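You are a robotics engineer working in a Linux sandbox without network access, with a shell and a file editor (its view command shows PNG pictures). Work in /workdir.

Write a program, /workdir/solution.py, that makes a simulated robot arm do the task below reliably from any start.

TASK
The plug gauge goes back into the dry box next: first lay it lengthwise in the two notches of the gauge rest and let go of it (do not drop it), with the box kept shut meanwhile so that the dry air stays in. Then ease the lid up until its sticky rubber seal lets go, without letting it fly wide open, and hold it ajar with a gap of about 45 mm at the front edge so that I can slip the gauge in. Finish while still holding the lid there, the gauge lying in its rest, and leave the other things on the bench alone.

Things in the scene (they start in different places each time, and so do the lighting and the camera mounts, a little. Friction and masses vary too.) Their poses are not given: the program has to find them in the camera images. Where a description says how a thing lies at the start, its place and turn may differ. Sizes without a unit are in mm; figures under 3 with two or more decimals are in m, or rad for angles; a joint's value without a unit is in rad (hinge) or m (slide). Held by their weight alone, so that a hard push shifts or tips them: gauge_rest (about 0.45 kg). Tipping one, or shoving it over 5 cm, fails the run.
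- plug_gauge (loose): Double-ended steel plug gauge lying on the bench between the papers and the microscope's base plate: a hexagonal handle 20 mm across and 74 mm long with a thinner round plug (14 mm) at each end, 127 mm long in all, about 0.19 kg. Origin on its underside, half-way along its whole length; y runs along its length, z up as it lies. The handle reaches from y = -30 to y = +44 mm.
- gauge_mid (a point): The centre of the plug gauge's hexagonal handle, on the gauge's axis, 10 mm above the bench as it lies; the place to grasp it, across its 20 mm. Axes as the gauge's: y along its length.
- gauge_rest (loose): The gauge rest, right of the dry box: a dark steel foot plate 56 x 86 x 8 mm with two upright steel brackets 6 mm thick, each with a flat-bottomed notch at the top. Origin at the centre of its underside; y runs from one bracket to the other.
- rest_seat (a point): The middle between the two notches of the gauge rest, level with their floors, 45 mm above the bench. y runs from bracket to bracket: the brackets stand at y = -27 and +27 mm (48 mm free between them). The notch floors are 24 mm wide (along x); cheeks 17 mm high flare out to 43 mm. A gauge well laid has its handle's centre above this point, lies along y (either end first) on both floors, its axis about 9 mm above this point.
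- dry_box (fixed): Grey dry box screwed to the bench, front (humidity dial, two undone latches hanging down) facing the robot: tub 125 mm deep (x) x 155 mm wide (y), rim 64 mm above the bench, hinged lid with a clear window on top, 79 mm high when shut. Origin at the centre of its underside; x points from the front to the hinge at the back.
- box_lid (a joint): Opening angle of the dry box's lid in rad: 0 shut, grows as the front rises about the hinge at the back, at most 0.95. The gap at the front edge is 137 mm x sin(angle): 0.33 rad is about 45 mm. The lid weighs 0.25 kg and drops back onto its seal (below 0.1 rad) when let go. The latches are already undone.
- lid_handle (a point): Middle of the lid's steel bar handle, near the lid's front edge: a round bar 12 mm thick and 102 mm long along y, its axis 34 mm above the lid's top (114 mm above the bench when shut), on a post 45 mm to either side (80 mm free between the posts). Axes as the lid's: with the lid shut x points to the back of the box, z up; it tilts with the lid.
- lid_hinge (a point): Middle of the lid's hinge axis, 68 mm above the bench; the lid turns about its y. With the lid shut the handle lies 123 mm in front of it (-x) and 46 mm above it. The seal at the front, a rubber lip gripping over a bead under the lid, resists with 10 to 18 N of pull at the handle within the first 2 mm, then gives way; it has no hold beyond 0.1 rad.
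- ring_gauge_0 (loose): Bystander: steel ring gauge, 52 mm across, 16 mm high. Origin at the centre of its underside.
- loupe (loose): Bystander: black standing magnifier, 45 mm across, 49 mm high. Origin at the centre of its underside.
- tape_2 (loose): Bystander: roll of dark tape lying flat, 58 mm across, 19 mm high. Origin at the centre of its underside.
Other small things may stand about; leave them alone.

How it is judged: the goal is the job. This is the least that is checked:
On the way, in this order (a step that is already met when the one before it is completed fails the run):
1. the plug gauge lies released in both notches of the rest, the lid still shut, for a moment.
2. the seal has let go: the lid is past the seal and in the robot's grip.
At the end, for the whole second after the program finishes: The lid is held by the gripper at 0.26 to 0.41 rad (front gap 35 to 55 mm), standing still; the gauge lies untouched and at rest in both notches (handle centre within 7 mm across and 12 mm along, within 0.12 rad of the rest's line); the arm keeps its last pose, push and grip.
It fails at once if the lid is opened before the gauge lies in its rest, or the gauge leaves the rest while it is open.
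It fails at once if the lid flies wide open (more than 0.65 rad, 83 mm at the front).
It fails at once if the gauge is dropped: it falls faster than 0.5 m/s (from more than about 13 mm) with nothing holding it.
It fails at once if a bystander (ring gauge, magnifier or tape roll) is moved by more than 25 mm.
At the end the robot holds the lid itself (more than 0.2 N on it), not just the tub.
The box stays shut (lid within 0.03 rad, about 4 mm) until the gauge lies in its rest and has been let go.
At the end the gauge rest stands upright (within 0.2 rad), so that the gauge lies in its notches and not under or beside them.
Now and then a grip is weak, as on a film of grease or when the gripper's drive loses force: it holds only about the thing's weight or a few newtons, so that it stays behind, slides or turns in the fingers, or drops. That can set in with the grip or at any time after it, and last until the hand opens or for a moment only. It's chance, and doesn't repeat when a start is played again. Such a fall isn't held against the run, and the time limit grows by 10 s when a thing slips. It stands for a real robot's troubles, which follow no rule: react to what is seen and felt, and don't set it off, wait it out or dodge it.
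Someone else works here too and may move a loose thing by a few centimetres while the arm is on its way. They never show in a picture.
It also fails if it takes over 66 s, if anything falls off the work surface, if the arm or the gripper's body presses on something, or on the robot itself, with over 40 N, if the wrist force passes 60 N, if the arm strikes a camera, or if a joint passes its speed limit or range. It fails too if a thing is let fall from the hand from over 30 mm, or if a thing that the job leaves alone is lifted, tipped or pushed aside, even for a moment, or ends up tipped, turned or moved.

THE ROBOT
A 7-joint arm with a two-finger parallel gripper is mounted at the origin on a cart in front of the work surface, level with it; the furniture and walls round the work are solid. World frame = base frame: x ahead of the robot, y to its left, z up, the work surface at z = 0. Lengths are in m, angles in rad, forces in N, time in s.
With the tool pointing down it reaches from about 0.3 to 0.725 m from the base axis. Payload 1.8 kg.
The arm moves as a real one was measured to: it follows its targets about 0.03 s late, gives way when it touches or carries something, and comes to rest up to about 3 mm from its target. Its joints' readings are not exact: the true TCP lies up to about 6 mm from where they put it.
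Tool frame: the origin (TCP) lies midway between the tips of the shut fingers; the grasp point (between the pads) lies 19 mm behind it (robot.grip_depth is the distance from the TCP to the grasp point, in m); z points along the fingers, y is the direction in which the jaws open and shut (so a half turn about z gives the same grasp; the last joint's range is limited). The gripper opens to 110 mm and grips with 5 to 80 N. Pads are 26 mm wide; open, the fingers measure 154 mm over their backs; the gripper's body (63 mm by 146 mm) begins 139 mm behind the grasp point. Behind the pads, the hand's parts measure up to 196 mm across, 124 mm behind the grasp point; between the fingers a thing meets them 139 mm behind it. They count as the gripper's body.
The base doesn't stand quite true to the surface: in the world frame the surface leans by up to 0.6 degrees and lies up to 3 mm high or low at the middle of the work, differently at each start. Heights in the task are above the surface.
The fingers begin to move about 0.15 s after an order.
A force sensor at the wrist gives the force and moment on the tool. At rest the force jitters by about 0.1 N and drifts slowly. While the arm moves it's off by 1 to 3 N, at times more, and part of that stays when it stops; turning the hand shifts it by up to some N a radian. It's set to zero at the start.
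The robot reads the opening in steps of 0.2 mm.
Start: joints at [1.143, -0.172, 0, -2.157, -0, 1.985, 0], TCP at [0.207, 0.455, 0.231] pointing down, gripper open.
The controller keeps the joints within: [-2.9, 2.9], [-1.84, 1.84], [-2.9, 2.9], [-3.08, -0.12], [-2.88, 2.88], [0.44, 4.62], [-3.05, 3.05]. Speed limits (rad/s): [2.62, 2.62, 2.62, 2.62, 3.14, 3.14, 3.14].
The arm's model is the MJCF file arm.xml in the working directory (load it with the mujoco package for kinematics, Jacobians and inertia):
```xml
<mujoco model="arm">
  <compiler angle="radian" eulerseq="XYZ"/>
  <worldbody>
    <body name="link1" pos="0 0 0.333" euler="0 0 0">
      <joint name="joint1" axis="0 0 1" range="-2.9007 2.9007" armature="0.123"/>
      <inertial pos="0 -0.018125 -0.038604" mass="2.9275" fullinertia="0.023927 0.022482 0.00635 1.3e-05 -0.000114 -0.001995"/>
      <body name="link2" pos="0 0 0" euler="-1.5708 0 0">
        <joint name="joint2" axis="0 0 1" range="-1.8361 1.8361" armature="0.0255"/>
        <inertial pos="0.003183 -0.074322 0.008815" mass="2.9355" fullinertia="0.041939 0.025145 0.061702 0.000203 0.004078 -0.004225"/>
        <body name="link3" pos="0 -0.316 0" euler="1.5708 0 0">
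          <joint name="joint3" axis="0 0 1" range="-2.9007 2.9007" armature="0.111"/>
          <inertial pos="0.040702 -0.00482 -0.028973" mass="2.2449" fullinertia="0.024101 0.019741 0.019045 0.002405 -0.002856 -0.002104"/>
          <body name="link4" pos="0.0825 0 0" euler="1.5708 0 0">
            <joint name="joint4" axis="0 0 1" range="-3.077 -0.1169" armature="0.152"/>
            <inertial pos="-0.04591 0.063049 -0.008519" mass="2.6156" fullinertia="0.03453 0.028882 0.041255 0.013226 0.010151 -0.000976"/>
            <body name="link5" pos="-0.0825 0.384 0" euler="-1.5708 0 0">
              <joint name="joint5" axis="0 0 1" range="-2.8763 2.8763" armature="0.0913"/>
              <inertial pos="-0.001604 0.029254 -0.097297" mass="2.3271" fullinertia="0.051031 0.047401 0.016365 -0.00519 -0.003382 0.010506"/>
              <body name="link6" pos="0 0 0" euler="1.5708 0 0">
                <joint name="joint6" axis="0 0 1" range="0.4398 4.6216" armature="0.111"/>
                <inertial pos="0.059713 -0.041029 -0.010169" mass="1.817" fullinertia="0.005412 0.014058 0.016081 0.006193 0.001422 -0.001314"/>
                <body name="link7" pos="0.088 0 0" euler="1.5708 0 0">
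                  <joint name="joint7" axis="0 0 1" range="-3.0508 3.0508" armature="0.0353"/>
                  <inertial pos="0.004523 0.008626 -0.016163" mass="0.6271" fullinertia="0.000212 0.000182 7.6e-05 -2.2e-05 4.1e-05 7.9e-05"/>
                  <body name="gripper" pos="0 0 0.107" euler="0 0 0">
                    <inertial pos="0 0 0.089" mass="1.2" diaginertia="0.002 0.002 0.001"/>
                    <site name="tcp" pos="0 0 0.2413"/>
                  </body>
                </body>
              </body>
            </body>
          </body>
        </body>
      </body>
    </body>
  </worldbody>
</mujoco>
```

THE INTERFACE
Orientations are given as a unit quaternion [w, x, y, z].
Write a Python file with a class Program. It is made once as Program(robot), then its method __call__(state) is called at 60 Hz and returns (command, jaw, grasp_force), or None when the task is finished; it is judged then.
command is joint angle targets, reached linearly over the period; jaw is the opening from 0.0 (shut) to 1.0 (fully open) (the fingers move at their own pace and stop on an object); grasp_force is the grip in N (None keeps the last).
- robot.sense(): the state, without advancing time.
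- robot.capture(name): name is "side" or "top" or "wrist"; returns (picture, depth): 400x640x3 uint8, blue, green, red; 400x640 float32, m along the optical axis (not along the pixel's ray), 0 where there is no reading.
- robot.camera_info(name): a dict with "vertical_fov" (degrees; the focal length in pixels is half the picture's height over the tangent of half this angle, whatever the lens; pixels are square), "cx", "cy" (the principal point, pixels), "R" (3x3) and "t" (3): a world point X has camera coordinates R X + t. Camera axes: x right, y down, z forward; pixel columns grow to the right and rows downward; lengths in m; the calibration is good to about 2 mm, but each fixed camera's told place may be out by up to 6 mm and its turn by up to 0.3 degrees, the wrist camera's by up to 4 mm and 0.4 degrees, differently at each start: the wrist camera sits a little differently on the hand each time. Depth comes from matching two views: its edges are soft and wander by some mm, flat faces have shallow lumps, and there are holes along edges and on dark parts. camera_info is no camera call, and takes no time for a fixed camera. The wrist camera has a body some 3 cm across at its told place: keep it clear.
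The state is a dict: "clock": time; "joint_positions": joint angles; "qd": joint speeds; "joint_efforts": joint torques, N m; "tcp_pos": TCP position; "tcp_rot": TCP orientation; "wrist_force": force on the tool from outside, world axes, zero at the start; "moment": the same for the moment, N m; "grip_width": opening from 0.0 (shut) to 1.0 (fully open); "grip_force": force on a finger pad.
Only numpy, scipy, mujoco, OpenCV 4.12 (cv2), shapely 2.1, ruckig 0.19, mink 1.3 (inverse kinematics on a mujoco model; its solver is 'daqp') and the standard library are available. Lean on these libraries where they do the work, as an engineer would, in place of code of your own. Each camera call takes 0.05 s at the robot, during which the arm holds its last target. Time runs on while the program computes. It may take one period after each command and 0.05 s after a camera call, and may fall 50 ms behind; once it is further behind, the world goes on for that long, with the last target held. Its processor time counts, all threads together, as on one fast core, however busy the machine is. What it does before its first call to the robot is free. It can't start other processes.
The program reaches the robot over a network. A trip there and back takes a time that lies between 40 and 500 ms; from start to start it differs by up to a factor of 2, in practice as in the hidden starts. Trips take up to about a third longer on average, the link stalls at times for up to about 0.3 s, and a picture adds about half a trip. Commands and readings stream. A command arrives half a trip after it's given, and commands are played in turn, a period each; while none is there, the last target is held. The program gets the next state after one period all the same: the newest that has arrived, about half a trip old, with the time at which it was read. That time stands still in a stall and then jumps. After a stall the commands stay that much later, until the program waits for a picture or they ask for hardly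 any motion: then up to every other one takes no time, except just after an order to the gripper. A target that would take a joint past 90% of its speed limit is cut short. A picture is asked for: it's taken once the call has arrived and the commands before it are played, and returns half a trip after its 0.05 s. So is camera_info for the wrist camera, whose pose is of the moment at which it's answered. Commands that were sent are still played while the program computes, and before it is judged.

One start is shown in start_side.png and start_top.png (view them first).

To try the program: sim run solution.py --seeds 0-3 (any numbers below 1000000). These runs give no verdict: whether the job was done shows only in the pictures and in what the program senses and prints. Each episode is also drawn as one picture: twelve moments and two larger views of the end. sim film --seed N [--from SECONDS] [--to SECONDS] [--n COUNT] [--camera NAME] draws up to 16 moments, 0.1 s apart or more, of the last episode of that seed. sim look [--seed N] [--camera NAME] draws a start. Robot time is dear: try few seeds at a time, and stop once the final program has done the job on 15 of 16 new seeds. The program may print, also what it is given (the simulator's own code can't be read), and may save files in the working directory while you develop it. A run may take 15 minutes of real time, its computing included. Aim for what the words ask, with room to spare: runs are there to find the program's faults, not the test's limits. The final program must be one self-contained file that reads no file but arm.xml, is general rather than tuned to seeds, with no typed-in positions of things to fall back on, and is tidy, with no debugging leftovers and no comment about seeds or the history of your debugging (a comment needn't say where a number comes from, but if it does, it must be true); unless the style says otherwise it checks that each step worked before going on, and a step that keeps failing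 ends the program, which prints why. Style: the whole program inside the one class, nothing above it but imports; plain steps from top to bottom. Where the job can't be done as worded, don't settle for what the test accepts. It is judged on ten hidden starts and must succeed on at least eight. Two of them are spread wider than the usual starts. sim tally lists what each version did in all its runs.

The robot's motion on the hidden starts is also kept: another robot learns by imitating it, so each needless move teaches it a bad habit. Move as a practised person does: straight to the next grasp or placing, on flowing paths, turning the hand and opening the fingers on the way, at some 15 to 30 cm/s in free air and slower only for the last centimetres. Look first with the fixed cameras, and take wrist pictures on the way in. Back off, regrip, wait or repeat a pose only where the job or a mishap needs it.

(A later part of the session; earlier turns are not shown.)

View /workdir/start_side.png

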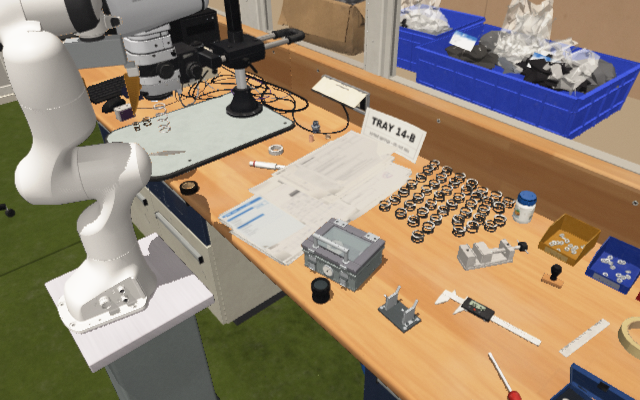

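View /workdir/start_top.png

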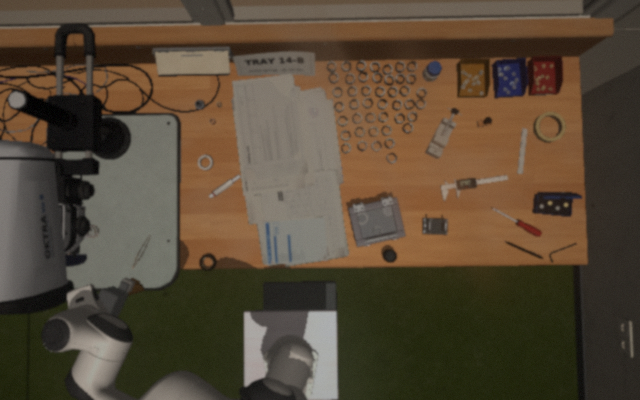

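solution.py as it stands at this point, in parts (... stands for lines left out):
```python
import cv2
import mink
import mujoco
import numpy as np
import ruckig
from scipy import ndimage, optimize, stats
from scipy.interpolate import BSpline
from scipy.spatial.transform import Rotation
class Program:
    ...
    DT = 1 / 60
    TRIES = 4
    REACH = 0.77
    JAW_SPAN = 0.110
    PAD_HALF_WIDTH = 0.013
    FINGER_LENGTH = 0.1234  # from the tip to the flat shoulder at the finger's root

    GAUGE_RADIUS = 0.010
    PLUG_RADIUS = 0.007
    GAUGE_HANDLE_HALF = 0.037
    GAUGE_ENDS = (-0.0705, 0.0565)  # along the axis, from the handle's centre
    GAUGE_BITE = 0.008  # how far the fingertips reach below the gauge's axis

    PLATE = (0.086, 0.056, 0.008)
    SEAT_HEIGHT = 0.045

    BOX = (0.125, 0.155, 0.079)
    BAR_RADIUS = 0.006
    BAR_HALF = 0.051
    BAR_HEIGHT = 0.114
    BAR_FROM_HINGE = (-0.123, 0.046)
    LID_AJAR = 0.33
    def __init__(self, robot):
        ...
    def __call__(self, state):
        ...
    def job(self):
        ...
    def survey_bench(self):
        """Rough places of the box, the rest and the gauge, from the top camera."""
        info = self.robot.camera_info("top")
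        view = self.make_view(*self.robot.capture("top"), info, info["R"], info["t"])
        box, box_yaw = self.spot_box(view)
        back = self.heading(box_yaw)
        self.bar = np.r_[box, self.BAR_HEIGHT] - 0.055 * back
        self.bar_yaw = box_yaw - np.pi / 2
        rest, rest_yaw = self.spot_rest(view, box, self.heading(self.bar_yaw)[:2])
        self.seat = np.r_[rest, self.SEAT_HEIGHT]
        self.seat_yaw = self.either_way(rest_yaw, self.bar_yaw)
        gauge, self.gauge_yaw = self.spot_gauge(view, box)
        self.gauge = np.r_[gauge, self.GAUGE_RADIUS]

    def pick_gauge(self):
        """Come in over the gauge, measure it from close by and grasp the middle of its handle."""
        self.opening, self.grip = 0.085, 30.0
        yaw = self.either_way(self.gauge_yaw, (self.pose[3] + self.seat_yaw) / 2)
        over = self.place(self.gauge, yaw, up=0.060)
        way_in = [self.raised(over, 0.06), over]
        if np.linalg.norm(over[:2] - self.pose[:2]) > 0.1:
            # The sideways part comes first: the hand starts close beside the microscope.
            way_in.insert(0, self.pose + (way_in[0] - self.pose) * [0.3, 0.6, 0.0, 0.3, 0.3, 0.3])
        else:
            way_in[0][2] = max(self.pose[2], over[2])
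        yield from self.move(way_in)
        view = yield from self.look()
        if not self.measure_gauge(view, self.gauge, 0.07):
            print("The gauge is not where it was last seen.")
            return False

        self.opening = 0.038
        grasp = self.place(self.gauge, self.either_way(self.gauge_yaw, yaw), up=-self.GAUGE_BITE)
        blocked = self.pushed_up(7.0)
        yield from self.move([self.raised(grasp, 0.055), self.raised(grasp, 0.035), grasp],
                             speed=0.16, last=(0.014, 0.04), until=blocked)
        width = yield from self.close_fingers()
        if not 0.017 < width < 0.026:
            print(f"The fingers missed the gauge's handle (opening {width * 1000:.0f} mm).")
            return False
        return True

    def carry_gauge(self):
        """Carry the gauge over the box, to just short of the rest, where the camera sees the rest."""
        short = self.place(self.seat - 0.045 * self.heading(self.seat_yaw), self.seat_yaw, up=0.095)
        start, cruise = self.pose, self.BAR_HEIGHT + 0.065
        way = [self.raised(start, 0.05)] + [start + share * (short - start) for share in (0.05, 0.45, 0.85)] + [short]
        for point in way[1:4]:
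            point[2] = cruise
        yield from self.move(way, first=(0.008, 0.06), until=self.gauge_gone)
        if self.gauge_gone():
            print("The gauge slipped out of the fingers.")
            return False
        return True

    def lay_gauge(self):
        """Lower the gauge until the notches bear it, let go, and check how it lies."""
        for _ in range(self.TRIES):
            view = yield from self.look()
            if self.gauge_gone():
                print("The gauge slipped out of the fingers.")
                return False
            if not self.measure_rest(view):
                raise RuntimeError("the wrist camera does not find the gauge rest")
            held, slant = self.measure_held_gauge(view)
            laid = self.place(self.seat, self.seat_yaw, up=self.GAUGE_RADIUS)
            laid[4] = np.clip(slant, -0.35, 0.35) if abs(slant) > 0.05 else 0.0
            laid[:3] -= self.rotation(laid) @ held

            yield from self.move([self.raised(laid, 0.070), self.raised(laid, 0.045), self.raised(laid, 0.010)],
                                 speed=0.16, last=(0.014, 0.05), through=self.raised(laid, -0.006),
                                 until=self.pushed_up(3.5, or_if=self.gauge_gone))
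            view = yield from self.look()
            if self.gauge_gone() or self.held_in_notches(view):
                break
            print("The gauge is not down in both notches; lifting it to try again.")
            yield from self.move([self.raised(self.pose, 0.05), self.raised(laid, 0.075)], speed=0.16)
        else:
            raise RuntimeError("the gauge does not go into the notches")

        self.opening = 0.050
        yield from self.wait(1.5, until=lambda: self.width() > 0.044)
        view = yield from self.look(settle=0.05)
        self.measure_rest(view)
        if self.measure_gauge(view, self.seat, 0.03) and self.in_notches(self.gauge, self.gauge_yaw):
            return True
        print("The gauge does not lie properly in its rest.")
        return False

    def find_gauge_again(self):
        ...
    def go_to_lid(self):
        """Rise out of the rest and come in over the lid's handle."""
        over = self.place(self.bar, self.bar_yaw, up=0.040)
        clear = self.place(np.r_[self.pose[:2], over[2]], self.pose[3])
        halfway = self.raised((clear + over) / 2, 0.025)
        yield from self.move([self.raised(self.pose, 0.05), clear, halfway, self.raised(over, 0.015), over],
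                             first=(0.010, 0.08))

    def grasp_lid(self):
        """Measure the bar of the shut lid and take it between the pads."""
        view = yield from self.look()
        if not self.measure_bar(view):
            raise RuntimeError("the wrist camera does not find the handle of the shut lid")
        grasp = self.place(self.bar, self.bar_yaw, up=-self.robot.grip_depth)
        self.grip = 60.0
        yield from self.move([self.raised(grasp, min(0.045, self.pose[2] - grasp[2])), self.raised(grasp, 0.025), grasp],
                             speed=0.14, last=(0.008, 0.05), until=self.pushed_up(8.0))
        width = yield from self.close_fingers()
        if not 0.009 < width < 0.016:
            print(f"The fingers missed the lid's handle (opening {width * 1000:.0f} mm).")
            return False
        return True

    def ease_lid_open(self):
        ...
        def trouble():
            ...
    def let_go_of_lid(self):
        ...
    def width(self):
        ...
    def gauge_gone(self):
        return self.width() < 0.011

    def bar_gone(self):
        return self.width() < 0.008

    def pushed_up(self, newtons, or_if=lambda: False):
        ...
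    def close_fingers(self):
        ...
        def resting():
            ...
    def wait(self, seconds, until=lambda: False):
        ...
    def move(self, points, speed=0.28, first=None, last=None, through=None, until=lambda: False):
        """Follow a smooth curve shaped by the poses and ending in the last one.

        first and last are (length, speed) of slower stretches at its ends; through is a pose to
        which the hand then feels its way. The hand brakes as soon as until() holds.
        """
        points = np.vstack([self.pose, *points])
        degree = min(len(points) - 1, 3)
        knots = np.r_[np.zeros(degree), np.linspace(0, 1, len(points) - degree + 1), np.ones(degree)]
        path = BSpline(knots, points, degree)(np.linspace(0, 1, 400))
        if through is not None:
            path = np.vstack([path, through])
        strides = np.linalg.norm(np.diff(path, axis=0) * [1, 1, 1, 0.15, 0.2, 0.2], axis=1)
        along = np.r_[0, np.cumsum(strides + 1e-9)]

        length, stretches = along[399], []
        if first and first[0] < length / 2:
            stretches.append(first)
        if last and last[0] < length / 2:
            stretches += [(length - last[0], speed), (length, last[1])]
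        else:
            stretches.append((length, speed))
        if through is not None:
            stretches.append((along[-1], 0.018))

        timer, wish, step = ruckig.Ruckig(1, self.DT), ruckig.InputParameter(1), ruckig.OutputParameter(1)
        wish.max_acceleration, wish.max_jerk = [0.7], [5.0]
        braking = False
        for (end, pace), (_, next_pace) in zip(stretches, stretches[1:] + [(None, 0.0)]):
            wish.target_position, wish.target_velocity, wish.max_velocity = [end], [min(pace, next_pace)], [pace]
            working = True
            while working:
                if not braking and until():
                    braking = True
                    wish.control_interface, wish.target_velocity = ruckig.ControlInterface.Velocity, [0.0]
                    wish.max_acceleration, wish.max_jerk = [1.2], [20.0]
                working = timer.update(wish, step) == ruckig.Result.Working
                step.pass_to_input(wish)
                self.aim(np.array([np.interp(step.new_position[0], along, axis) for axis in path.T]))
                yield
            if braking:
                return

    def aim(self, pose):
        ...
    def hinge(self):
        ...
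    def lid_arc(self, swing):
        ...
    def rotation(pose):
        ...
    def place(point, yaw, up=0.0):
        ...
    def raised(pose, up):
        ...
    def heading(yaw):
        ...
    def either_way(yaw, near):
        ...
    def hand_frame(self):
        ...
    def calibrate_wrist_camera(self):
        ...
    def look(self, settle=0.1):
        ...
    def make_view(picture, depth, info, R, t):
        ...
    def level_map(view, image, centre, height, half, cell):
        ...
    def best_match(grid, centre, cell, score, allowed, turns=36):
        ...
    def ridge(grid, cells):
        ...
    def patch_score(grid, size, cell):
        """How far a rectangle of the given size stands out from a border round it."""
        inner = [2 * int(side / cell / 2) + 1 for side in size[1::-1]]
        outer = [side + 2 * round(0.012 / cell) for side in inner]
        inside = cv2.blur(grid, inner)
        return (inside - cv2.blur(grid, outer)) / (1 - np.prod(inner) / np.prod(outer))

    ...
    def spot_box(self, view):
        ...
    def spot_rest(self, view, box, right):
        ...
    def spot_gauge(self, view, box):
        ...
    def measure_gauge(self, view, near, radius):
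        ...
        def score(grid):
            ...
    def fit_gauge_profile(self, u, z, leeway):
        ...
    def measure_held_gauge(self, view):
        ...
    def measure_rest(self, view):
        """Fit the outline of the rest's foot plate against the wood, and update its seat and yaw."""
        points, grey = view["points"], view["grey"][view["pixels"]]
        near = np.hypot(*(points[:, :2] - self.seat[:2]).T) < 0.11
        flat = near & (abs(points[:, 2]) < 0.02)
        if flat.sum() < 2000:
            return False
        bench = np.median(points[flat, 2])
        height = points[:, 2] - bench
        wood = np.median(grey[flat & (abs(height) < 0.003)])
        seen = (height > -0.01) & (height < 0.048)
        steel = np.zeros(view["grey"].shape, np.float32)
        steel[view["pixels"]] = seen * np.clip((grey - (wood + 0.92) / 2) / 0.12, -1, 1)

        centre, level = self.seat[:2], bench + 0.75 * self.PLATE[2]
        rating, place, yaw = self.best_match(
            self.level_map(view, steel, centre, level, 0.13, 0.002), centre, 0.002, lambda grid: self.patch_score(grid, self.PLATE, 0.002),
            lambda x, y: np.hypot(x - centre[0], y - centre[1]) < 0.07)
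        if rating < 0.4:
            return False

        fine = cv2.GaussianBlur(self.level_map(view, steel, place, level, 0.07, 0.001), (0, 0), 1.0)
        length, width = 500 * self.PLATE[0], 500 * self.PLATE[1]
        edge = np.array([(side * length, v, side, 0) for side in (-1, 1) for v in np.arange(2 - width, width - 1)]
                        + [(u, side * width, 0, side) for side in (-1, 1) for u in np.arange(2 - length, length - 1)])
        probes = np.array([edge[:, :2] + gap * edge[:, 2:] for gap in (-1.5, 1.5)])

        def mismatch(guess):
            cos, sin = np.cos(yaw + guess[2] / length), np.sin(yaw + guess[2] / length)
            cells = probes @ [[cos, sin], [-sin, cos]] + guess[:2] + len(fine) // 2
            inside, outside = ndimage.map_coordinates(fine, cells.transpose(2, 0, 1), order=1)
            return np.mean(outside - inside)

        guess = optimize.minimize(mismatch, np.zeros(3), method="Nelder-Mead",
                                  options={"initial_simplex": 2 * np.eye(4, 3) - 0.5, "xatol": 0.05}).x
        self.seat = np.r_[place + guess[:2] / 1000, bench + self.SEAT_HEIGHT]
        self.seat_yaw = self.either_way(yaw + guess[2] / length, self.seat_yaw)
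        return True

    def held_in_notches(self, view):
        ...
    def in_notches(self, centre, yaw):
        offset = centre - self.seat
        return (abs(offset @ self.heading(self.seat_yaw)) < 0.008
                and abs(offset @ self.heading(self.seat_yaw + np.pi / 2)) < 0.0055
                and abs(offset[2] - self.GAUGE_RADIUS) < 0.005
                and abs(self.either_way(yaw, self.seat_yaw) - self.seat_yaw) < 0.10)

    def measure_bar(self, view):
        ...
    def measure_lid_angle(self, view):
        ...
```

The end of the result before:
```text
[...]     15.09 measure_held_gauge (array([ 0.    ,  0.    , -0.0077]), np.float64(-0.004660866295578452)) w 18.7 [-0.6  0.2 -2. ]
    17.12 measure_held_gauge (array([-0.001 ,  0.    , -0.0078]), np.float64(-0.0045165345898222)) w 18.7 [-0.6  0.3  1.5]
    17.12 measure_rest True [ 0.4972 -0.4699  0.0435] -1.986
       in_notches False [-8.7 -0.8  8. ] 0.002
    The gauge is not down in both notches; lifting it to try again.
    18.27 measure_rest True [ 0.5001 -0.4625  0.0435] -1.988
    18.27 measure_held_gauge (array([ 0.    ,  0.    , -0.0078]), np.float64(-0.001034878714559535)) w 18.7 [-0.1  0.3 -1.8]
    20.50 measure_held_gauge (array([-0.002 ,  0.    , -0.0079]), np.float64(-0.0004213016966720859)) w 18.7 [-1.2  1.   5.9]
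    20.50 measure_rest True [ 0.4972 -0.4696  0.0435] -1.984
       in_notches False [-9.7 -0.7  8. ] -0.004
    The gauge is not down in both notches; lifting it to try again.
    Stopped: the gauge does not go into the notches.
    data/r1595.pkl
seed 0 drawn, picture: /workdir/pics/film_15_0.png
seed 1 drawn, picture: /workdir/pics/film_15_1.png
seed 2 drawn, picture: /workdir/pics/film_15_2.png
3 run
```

```bash
cd /workdir; cat > show.py <<'E'
import sys,pickle,numpy as np,cv2
d=pickle.load(open(sys.argv[1],'rb'));C=[c for c in d['caps'] if c[0]=='cap' and c[1]=='wrist']
idx=[int(a) for a in sys.argv[2:]] or range(1,len(C));out=[]
for i in idx:
    im,dep=C[i][2];h=cv2.applyColorMap(np.clip((dep-.17)/.22*255,0,255).astype(np.uint8),cv2.COLORMAP_TURBO);h[dep==0]=0
    o=np.vstack([im[40:360,150:470],h[40:360,150:470]]).copy();cv2.putText(o,'%d %.1f'%(i,C[i][3]['clock']),(5,20),0,.6,(255,0,0),2);out.append(o)
while len(out)>4 and len(out)%4:out.append(out[0]*0)
cv2.imwrite('a.png',cv2.resize(np.vstack([np.hstack(out[i:i+4]) for i in range(0,len(out),4)]),None,fx=1.4,fy=1.4))
E
python show.py data/r1594.pkl 2 3 8 9
```

View /workdir/a.png

View /workdir/pics/film_15_1.png

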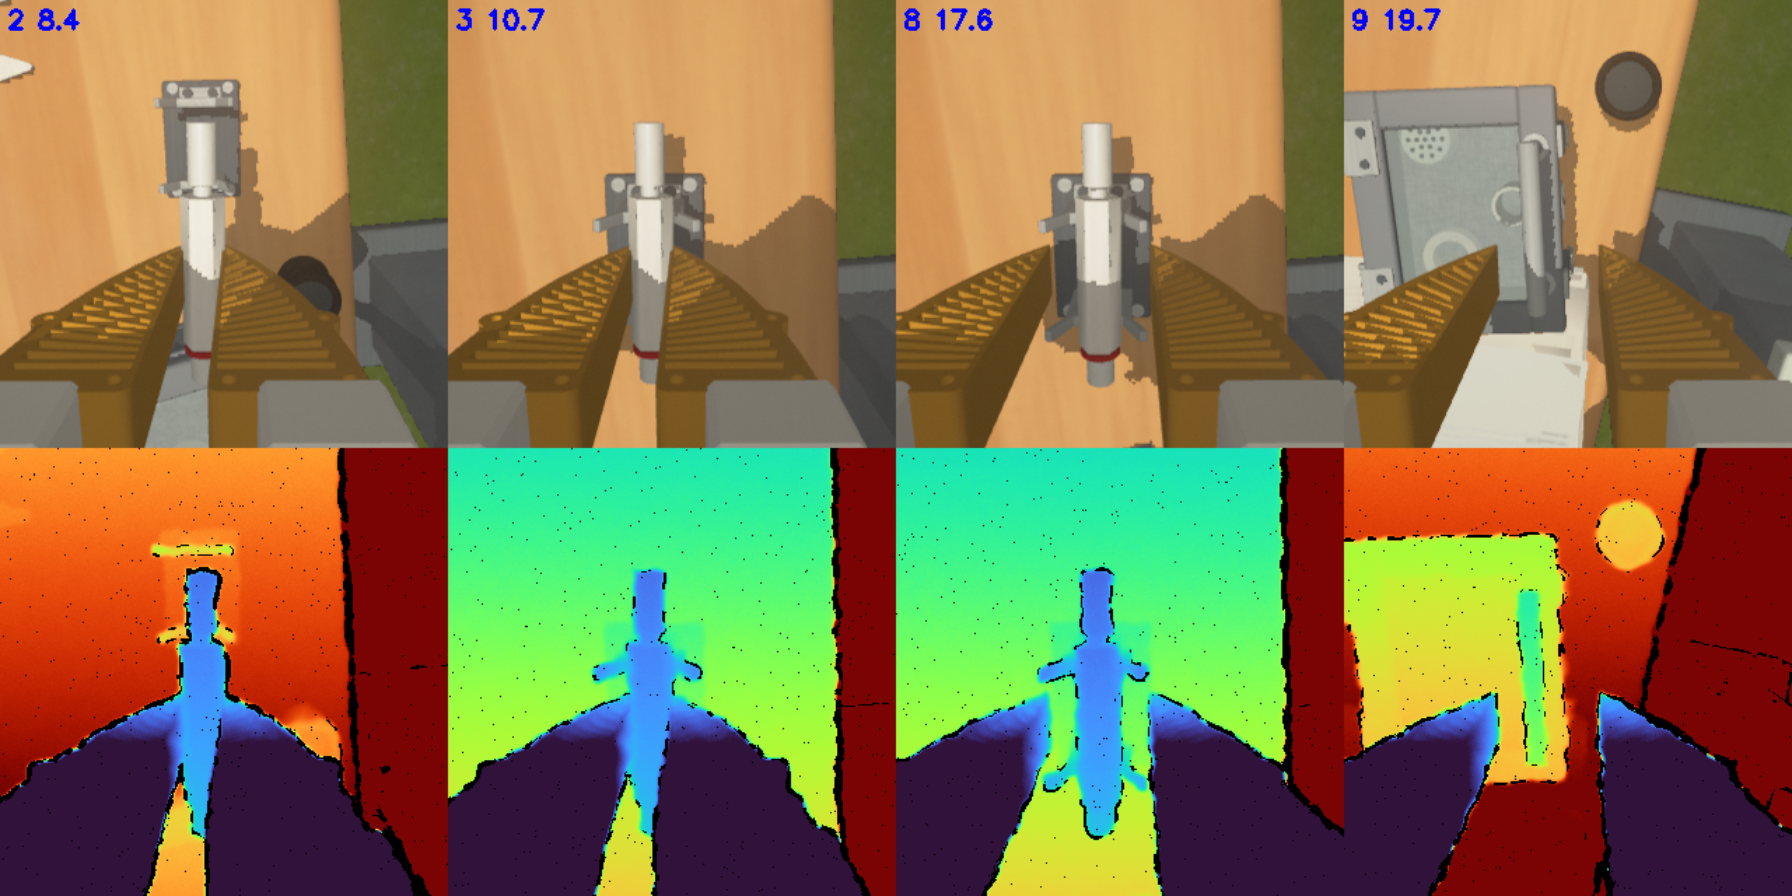

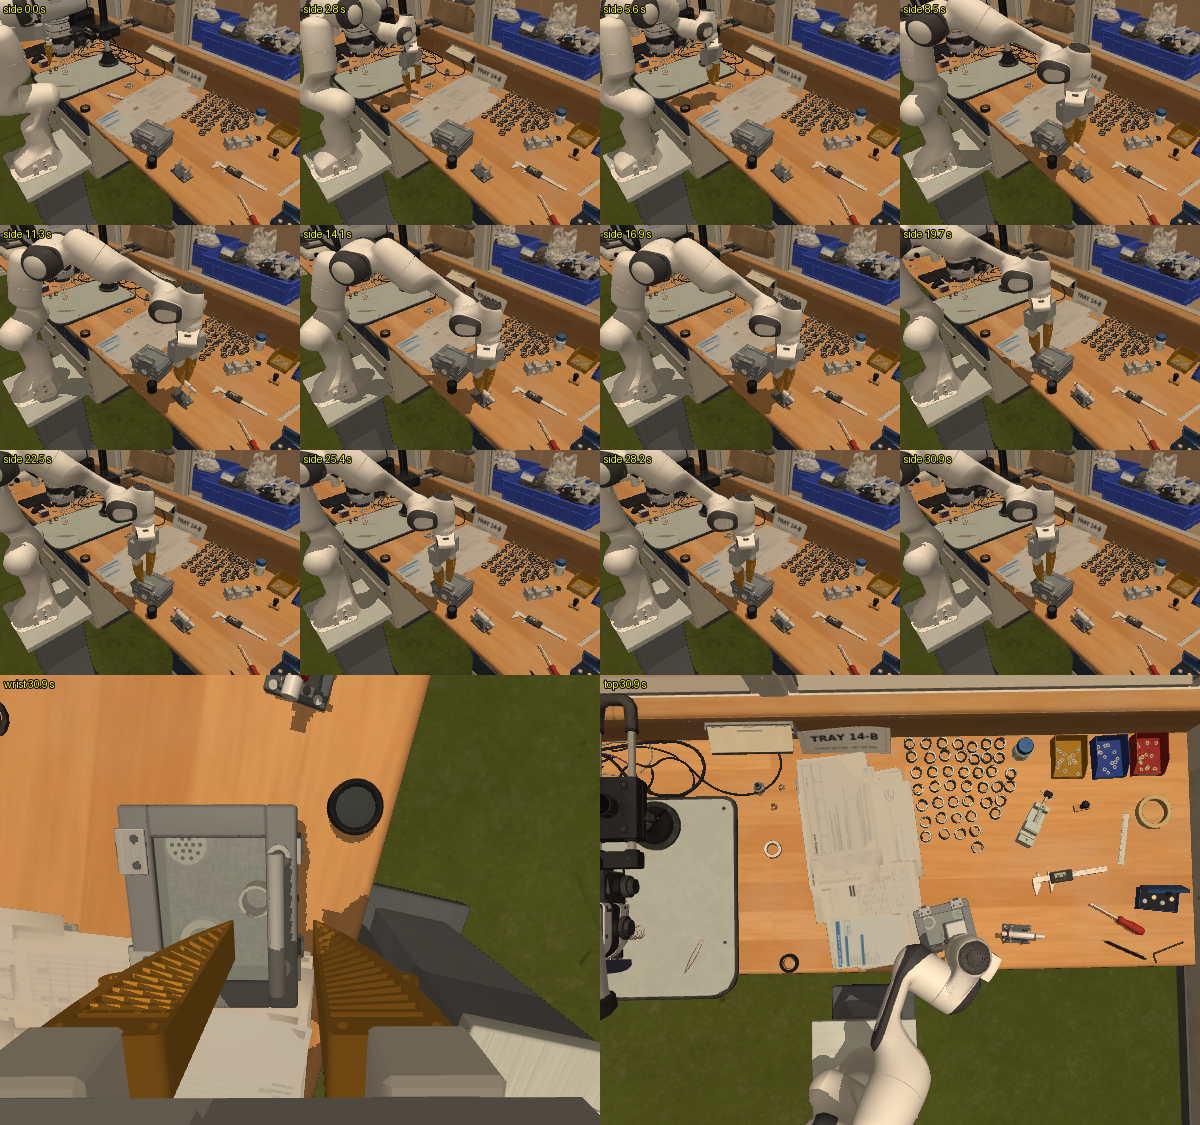

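```bash
cd /workdir; python - <<'E'
s=open('solution.py').read()
s=s.replace('''        inside = cv2.blur(grid, inner)
        return (inside - cv2.blur(grid, outer)) / (1 - np.prod(inner) / np.prod(outer))''','''        spill = np.maximum(grid, 0)
        border = cv2.boxFilter(spill, -1, outer, normalize=False) - cv2.boxFilter(spill, -1, inner, normalize=False)
        return cv2.blur(grid, inner) - border / (np.prod(outer) - np.prod(inner))''')
s=s.replace("if rating < 0.4:\n","if rating < 0.12:\n")
open('solution.py','w').write(s)
E
cat > rp.py <<'E'
from solution import *
import pickle,glob,time,sys
np.set_printoptions(precision=4,suppress=True,linewidth=170)
class R:
    grip_depth=.0189
    def __init__(s,fn):
        s.d=pickle.load(open(fn,'rb'));c=s.d['caps'];s.W=[x for x in c if x[:2]==('cap','wrist')];s.i=0;s.c=c
    def sense(s):return s.W[s.i][3]
    def capture(s,n):return s.W[s.i][2] if n=='wrist' else [x for x in s.c if x[:2]==('cap',n)][0][2]
    def camera_info(s,n):return [x for x in s.c if x[:2]==('info',n)][0][2]
def run(g):
    try:
        while 1:next(g)
    except StopIteration as e:return e.value
def load(fn):
    r=R(fn);p=Program(r);p.calibrate_wrist_camera();p.survey_bench()
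    def look(i):r.i=i;return run(p.look())
    return r,p,look
def plot(curves,fn='a.png',H=260,W=1400):
    I=np.full((H*len(curves),W,3),255,np.uint8)
    for k,(x,ys) in enumerate(curves):
        ys=np.atleast_2d(ys);lo,hi=ys.min(),ys.max()
        for y,c in zip(ys,[(0,0,255),(0,150,0),(255,0,0),(0,0,0),(200,0,200),(0,200,200),(200,200,0)]):
            cv2.polylines(I,[np.c_[(x-x.min())/np.ptp(x)*(W-1),H*(k+1)-10-(y-lo)/(hi-lo+1e-9)*(H-20)].astype(np.int32)],False,c)
        cv2.putText(I,'x %.3f..%.3f y %.4f..%.4f'%(x.min(),x.max(),lo,hi),(5,H*k+15),0,.5,(0,0,0));I[H*k]=128
    cv2.imwrite(fn,I)
E
cat > t3.py <<'E'
from rp import *
cur=[]
for fn in ['data/r1591.pkl','data/r1594.pkl','data/r1595.pkl']:
    r,p,look=load(fn);v=look(1);p.measure_gauge(v,p.gauge,.07)
    u,w,z=((v['points']-p.gauge)@np.c_[p.heading(p.gauge_yaw),p.heading(p.gauge_yaw+np.pi/2),[0,0,1]]).T
    U=np.arange(-.08,.08,.001)
    f=lambda m:[np.median(np.r_[z[m&(abs(u-x)<.001)],0]) for x in U]
    cur.append((U,[f(abs(w)<.004),f(abs(abs(w)-.008)<.0015),f(abs(abs(w)-.02)<.003)]))
    print('bench',np.median(z[(abs(u)<.03)&(abs(abs(w)-.025)<.005)]),'handle',np.median(z[(abs(u)<.03)&(abs(w)<.004)]),'plug',np.median(z[(abs(abs(u)-.048)<.004)&(abs(w)<.004)]))
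    for i in range(2,8):print(p.measure_rest(look(i)),p.seat,p.seat_yaw)
    L=r.d['log'];m=(L[:,0]>3.5)&(L[:,0]<5.3);print(L[m][::6][:,[0,3,9,10,11,12,13,14]])
plot(cur)
E
python t3.py
```

View /workdir/a.png

```text
bench -0.008325032575170616 handle 0.010067905103607278 plug 0.006763192129244021
True [ 0.4566 -0.5477  0.0462] -1.3432473533725933
True [ 0.4564 -0.548   0.0461] -1.3383091308484953
True [ 0.4564 -0.5483  0.0457] -1.34891174467184
True [ 0.4564 -0.548   0.0462] -1.3404953504004666
True [ 0.4565 -0.5484  0.0458] -1.3479710891694285
True [ 0.4564 -0.5479  0.0462] -1.342699835098231
[[ 3.5167  0.0294  0.0473  0.6177 -0.0149 -0.1542  0.0396  0.    ]
 [ 3.6167  0.0218  0.0306  0.1086 -0.5873 -1.6281  0.0381  0.    ]
 [ 3.7167  0.0175  0.0202  0.1682 -0.338  -1.5176  0.0381  0.    ]
 [ 3.8167  0.0135  0.0173  0.6456 -0.2585 -0.2175  0.0379  0.    ]
 [ 3.9167  0.0095  0.0162  0.4363 -0.3653  0.3925  0.0379  0.    ]
 [ 4.0167  0.0059  0.012  -0.0271 -0.0227  0.4558  0.0379  0.    ]
 [ 4.1083  0.0049  0.0069  0.5025 -0.3702 -0.162   0.0379  0.    ]
 [ 4.2167  0.0049  0.005  -1.3343 -1.2411  3.2252  0.0379  1.4045]
 [ 4.3167  0.0049  0.0054  0.6083 -0.1662 -0.026   0.0379  0.    ]
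 [ 4.4167  0.0049  0.0052  0.5589 -0.0479  0.3686  0.0289  0.1453]
 [ 4.5167  0.0049  0.0052  0.0172 -0.4976  1.178   0.0187 30.0871]
 [ 4.6083  0.0054  0.0052  0.013  -0.4994  1.4564  0.0187 30.0889]
 [ 4.7167  0.0093  0.0052  0.289  -0.5038  1.2372  0.0187 30.0889]
 [ 4.8167  0.0153  0.0056  0.3265 -0.5237 -3.172   0.0187 29.9938]
 [ 4.9167  0.0233  0.0098  0.8235 -0.2    -3.0715  0.0187 29.9939]
 [ 5.0167  0.0371  0.0185  0.5567 -0.5743 -2.8386  0.0187 29.9938]
 [ 5.1167  0.0575  0.0303 -0.1911  0.0742 -3.8789  0.0187 29.9938]
 [ 5.2167  0.0824  0.0471  1.1408 -0.2115 -3.9049  0.0187 29.9938]]
bench -0.008256466337291834 handle 0.009861144683171728 plug 0.006787566073589281
True [ 0.4079 -0.47    0.0479] -1.6418684928128642
True [ 0.408  -0.4697  0.0475] -1.6403234019943291
True [ 0.4077 -0.47    0.0476] -1.6477502501217434
True [ 0.408  -0.4696  0.0476] -1.6403651978189917
True [ 0.4076 -0.4703  0.0476] -1.6477340015157405
True [ 0.408  -0.4696  0.0475] -1.6403942376227285
[[ 3.5083  0.0582  0.0683 -1.0472  0.3745  1.2782  0.0782  0.    ]
 [ 3.6     0.0441  0.0617 -0.6017  0.2353  1.0686  0.0486  0.    ]
 [ 3.7     0.0299  0.0467 -0.6231  0.1117  0.3982  0.0393  0.    ]
 [ 3.8083  0.0202  0.0274 -0.5613  0.1404 -1.1713  0.0381  0.    ]
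 [ 3.9083  0.0154  0.0161 -1.05    0.354  -1.614   0.0381  0.    ]
 [ 4.0083  0.0114  0.0136 -0.5893  0.6588 -0.306   0.0379  0.    ]
 [ 4.1083  0.0074  0.0129 -0.1402  0.5052  0.8657  0.0379  0.    ]
 [ 4.2083  0.0034  0.0087 -0.3866  0.0756  0.365   0.0379  0.    ]
 [ 4.3083  0.0014  0.003  -0.2396  0.16   -0.3791  0.0379  0.    ]
 [ 4.4083  0.0013  0.0001 -2.3966 -0.314   4.4776  0.0379  2.753 ]
 [ 4.5083  0.0013  0.0011 -0.4096  0.3641  0.3326  0.0379  0.    ]
 [ 4.6083  0.0013  0.0012 -0.5106  0.4123 -0.1658  0.0333  0.    ]
 [ 4.7     0.0013  0.0012 -0.818   0.1928  0.2478  0.0187 29.9727]
 [ 4.8083  0.0016  0.0012 -0.6492  0.2869  0.2562  0.0187 29.9729]
 [ 4.9083  0.0049  0.0012 -0.5493  0.3843 -0.2381  0.0187 29.9726]
 [ 5.      0.0108  0.0017 -0.7765  0.0508 -3.2473  0.0187 29.9699]
 [ 5.1083  0.0181  0.0068 -0.2476  0.3473 -3.3004  0.0187 29.9701]
 [ 5.2083  0.0308  0.016  -0.269   0.5409 -2.9608  0.0187 29.97  ]]
bench -0.00827344143229325 handle 0.01002291642474236 plug 0.007195140117568012
True [ 0.5003 -0.4623  0.0441] -1.9825167010121838
True [ 0.5004 -0.4618  0.0435] -1.9738568264002687
True [ 0.4999 -0.4625  0.0435] -1.9793161409036566
True [ 0.5006 -0.462   0.0435] -1.983234889080463
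True [ 0.4999 -0.4628  0.0436] -1.9844863183082557
True [ 0.5006 -0.4618  0.0435] -1.9813031594398431
[[ 3.5083  0.0184  0.018   0.0939  0.3978 -1.575   0.0381  0.    ]
 [ 3.6083  0.0144  0.0161 -0.0971 -0.247   0.43    0.0379  0.    ]
 [ 3.7083  0.0104  0.0155 -0.1246 -0.1003  1.1379  0.0379  0.    ]
 [ 3.8167  0.0065  0.0112 -0.3624 -0.0997  0.7374  0.0379  0.    ]
 [ 3.9083  0.0044  0.0062 -0.0729  0.0275  0.076   0.0379  0.    ]
 [ 4.0083  0.0043  0.0032 -1.6133 -1.0442  5.3215  0.0379  3.5413]
 [ 4.1167  0.0043  0.0043 -0.0755 -0.2439  0.4863  0.0379  0.    ]
 [ 4.2167  0.0043  0.0042  0.0765 -0.0759 -0.1326  0.0333  0.    ]
 [ 4.3167  0.0043  0.0042 -0.2562 -0.0526  1.0155  0.0187 29.9977]
 [ 4.4167  0.0046  0.0042  0.0564 -0.2761  1.3074  0.0187 29.9976]
 [ 4.5167  0.0079  0.0042  0.0929 -0.1747 -0.0464  0.0187 29.9976]
 [ 4.6167  0.0138  0.0049  0.0426 -0.3792 -2.6083  0.0187 29.9965]
 [ 4.7083  0.0211  0.0093  0.0431 -0.3814 -2.3811  0.0187 29.9965]
 [ 4.8083  0.0338  0.0182  0.3302  0.68   -2.8564  0.0187 29.9965]
 [ 4.9083  0.0531  0.0299 -0.1486  0.0599 -3.7256  0.0187 29.9964]
 [ 5.0167  0.0774  0.0496 -0.3825  0.9498 -4.5767  0.0187 29.9965]
 [ 5.1167  0.1018  0.0761  0.0322  0.5167 -3.2642  0.0187 29.9964]
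 [ 5.2167  0.123   0.1045  0.2919  0.9726 -1.8436  0.0187 29.9963]]
```

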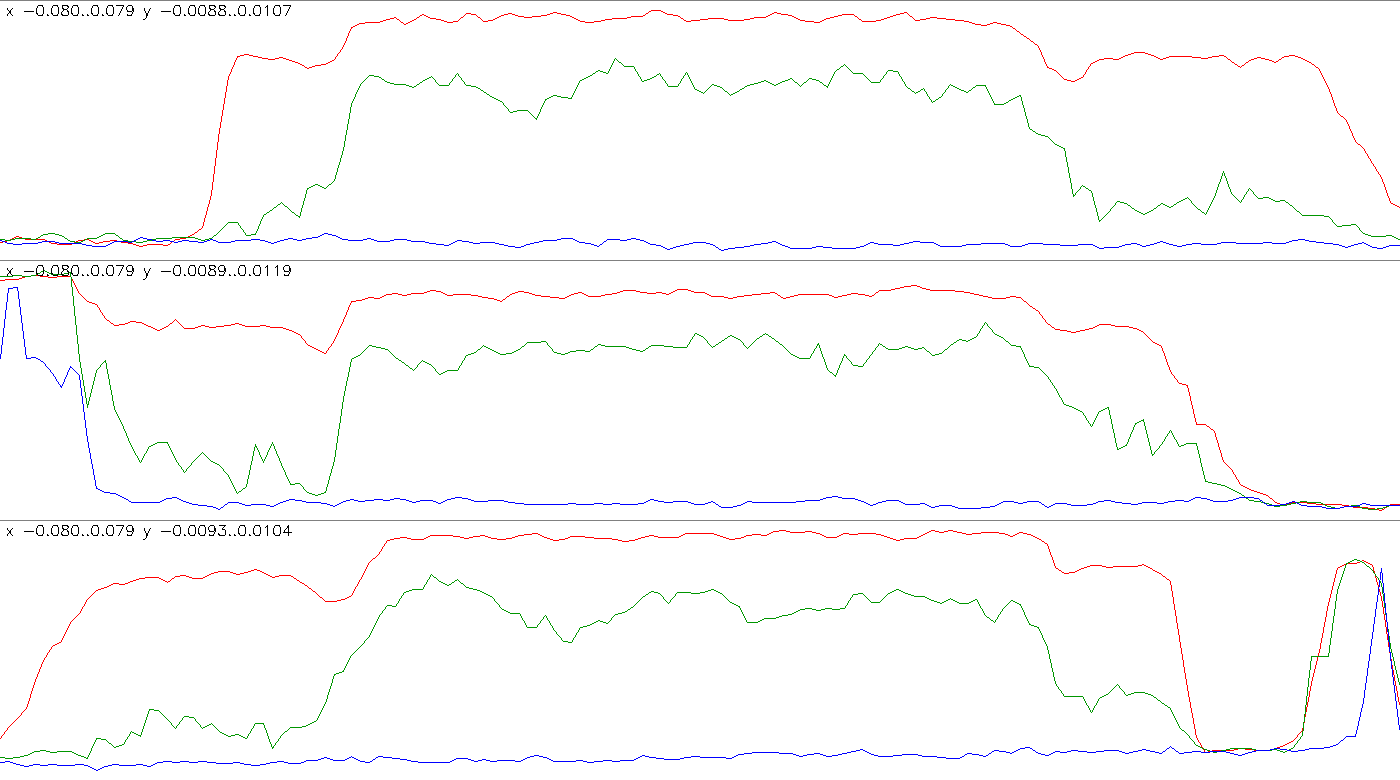

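```bash
cd /workdir; python - <<'E'
s=open('solution.py').read()
def rep(a,b):
    global s
    assert s.count(a)==1,(a,s.count(a)); s=s.replace(a,b)
rep('''    GAUGE_RADIUS = 0.010
''','''    GAUGE_RADIUS = 0.010
    GAUGE_LYING = 0.008  # height of the measured axis above the surface that bears the handle
''')
rep("GAUGE_BITE = 0.008","GAUGE_BITE = 0.006")
rep("np.r_[gauge, self.GAUGE_RADIUS]","np.r_[gauge, self.GAUGE_LYING]")
rep("self.seat_yaw, up=self.GAUGE_RADIUS)","self.seat_yaw, up=self.GAUGE_LYING)")
rep("abs(offset[2] - self.GAUGE_RADIUS) < 0.005","abs(offset[2] - self.GAUGE_LYING) < 0.004")
rep("self.raised(laid, 0.045), self.raised(laid, 0.010)],\n                                 speed=0.16, last=(0.014, 0.05)","self.raised(laid, 0.045), self.raised(laid, 0.004)],\n                                 speed=0.18, last=(0.016, 0.05)")
rep("0.009 < width < 0.016","0.005 < width < 0.016")
rep("self.width() < 0.008","self.width() < 0.004")
rep("0.017 < width < 0.026","0.015 < width < 0.026")
rep("self.width() < 0.011","self.width() < 0.009")
rep('''        wish.max_acceleration, wish.max_jerk = [0.7], [5.0]
        braking = False
        for (end, pace), (_, next_pace) in zip(stretches, stretches[1:] + [(None, 0.0)]):
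            wish.target_position, wish.target_velocity, wish.max_velocity = [end], [min(pace, next_pace)], [pace]
''','''        wish.max_acceleration, wish.max_jerk = [0.7], [self.JERK]
        braking = False
        for (end, pace), (next_end, next_pace) in zip(stretches, stretches[1:] + [(along[-1], 0.0)]):
            room = max(min(end - wish.current_position[0], next_end - end), 0.0)
            handover = min(pace, next_pace, 0.9 * np.cbrt(self.JERK * room ** 2))
            wish.target_position, wish.target_velocity, wish.max_velocity = [end], [handover], [pace]
''')
rep("    TRIES = 4\n","    JERK = 2.5  # m/s^3, gentle enough not to set the arm swaying\n    TRIES = 4\n")
rep("way, first=(0.008, 0.06), until","way, until")
rep(''', over],
                             first=(0.010, 0.08))''',", over])")
rep("speed=0.14, last=(0.008, 0.05), until","speed=0.12, until")
open('solution.py','w').write(s)
E
cat solution.py wrap.py > dev.py; sim run dev.py --seeds 0-3
```

```text
seed 0: ran (18.83 s, 0.42 s of it while the program computed)
  peaks (forces smoothed over 0.04 s; joint_speed as a share of its limit): {'wrist_N': 10.15, 'joint_speed': 0.45}
  printed:
    0.00 survey_bench None [0.5073 0.2102 0.008 ] 3.01 [ 0.4545 -0.5465  0.045 ] -1.31 [ 0.3932 -0.3599  0.114 ] -1.73
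    3.12 measure_gauge True [0.5085 0.212  0.0128] 3.007
    8.79 measure_rest True [ 0.4565 -0.5478  0.0462] -1.344
    8.79 measure_held_gauge (array([ 0.001 ,  0.    , -0.0068]), np.float64(0.0007117473223686452)) w 18.7 [ 0.2 -0.8 -2.2]
    10.97 measure_held_gauge (array([ 0.    ,  0.    , -0.0069]), np.float64(0.0032563384119309396)) w 18.7 [-0.7  0.3  6.5]
    10.97 measure_rest True [ 0.4564 -0.5478  0.0461] -1.339
       in_notches True [-2.  -0.3  8.3] -0.005
    11.62 measure_rest True [ 0.4568 -0.5481  0.047 ] -1.344
    11.62 measure_gauge True [ 0.4555 -0.5454  0.0551] 1.805
       in_notches True [-3.  -0.7  8.1] 0.008
    13.73 measure_bar True [ 0.401  -0.359   0.1148] -1.801
    17.50 measure_lid_angle 0.3277503581642641 w 8.0 [-2.  -1.6 -0.4]
    The gauge lies in its rest and the lid is held 44 mm ajar.
    data/r1716.pkl
seed 1: ran (18.42 s, 0.39 s of it while the program computed)
  peaks (forces smoothed over 0.04 s; joint_speed as a share of its limit): {'wrist_N': 11.27, 'joint_speed': 0.32}
  printed:
    0.00 survey_bench None [0.5304 0.2236 0.008 ] 1.96 [ 0.3998 -0.459   0.045 ] -1.66 [ 0.3698 -0.2504  0.114 ] -1.36
    3.25 measure_gauge True [0.532  0.2231 0.0089] 1.963
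    8.64 measure_rest True [ 0.4078 -0.4702  0.0479] -1.639
    8.64 measure_held_gauge (array([-0.003 ,  0.    , -0.0063]), np.float64(-0.004555197487770414)) w 18.7 [-0.6  0.5 -2.1]
    10.70 measure_held_gauge (array([ 0.    ,  0.    , -0.0065]), np.float64(-0.0022783931481575232)) w 18.7 [-0.7  1.2  3.2]
    10.70 measure_rest True [ 0.408  -0.4698  0.0475] -1.643
       in_notches True [ 2.9 -0.9  7.8] 0.004
    11.27 measure_rest True [ 0.4079 -0.4699  0.0476] -1.637
    11.27 measure_gauge True [ 0.4064 -0.4718  0.0554] 1.499
       in_notches True [ 2.  -1.4  7.8] -0.005
    13.42 measure_bar True [ 0.3812 -0.2564  0.1149] -1.325
    17.11 measure_lid_angle 0.3283911296372045 w 8.0 [-0.1 -0.6 -1.8]
    The gauge lies in its rest and the lid is held 44 mm ajar.
    data/r1717.pkl
seed 2: ran (18.69 s, 0.42 s of it while the program computed)
  peaks (forces smoothed over 0.04 s; joint_speed as a share of its limit): {'wrist_N': 10.72, 'joint_speed': 0.38}; upsets: ['plug_gauge was moved 19 mm at 1.9 s']
  printed:
    0.00 survey_bench None [0.581  0.3176 0.008 ] 0.0 [ 0.5032 -0.4601  0.045 ] -2.01 [ 0.4363 -0.2639  0.114 ] -1.78
    2.99 measure_gauge True [0.597  0.3068 0.0122] 0.019
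    8.81 measure_rest True [ 0.5002 -0.4625  0.0442] -1.976
    8.81 measure_held_gauge (array([-0.001 ,  0.    , -0.0066]), np.float64(0.006501348018560169)) w 18.7 [-0.  -0.3 -1.8]
    10.98 measure_held_gauge (array([ 0.    ,  0.    , -0.0067]), np.float64(-0.0011353600425265268)) w 18.7 [-1.2  0.9  5.6]
    10.98 measure_rest True [ 0.5003 -0.462   0.0435] -1.974
       in_notches True [ 0.8 -0.4  8. ] -0.002
    11.49 measure_rest True [ 0.5007 -0.4621  0.0441] -1.978
    11.49 measure_gauge True [ 0.4997 -0.4616  0.052 ] 1.161
       in_notches True [-0.  -1.2  7.9] -0.003
    13.63 measure_bar True [ 0.4349 -0.2693  0.1124] -1.764
    17.32 measure_lid_angle 0.32311366885823867 w 8.0 [-0.9 -0.6 -1.5]
    The gauge lies in its rest and the lid is held 44 mm ajar.
    data/r1718.pkl
seed 3: ran (1.64 s, 0.07 s of it while the program computed)
  peaks (forces smoothed over 0.04 s; joint_speed as a share of its limit): {'wrist_N': 0.05, 'joint_speed': 0.0}
  printed:
    Stopped: the top camera does not find the gauge rest.
    data/r1720.pkl
seed 0 drawn, picture: /workdir/pics/film_19_0.png
seed 1 drawn, picture: /workdir/pics/film_19_1.png
seed 2 drawn, picture: /workdir/pics/film_19_2.png
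4 run
```

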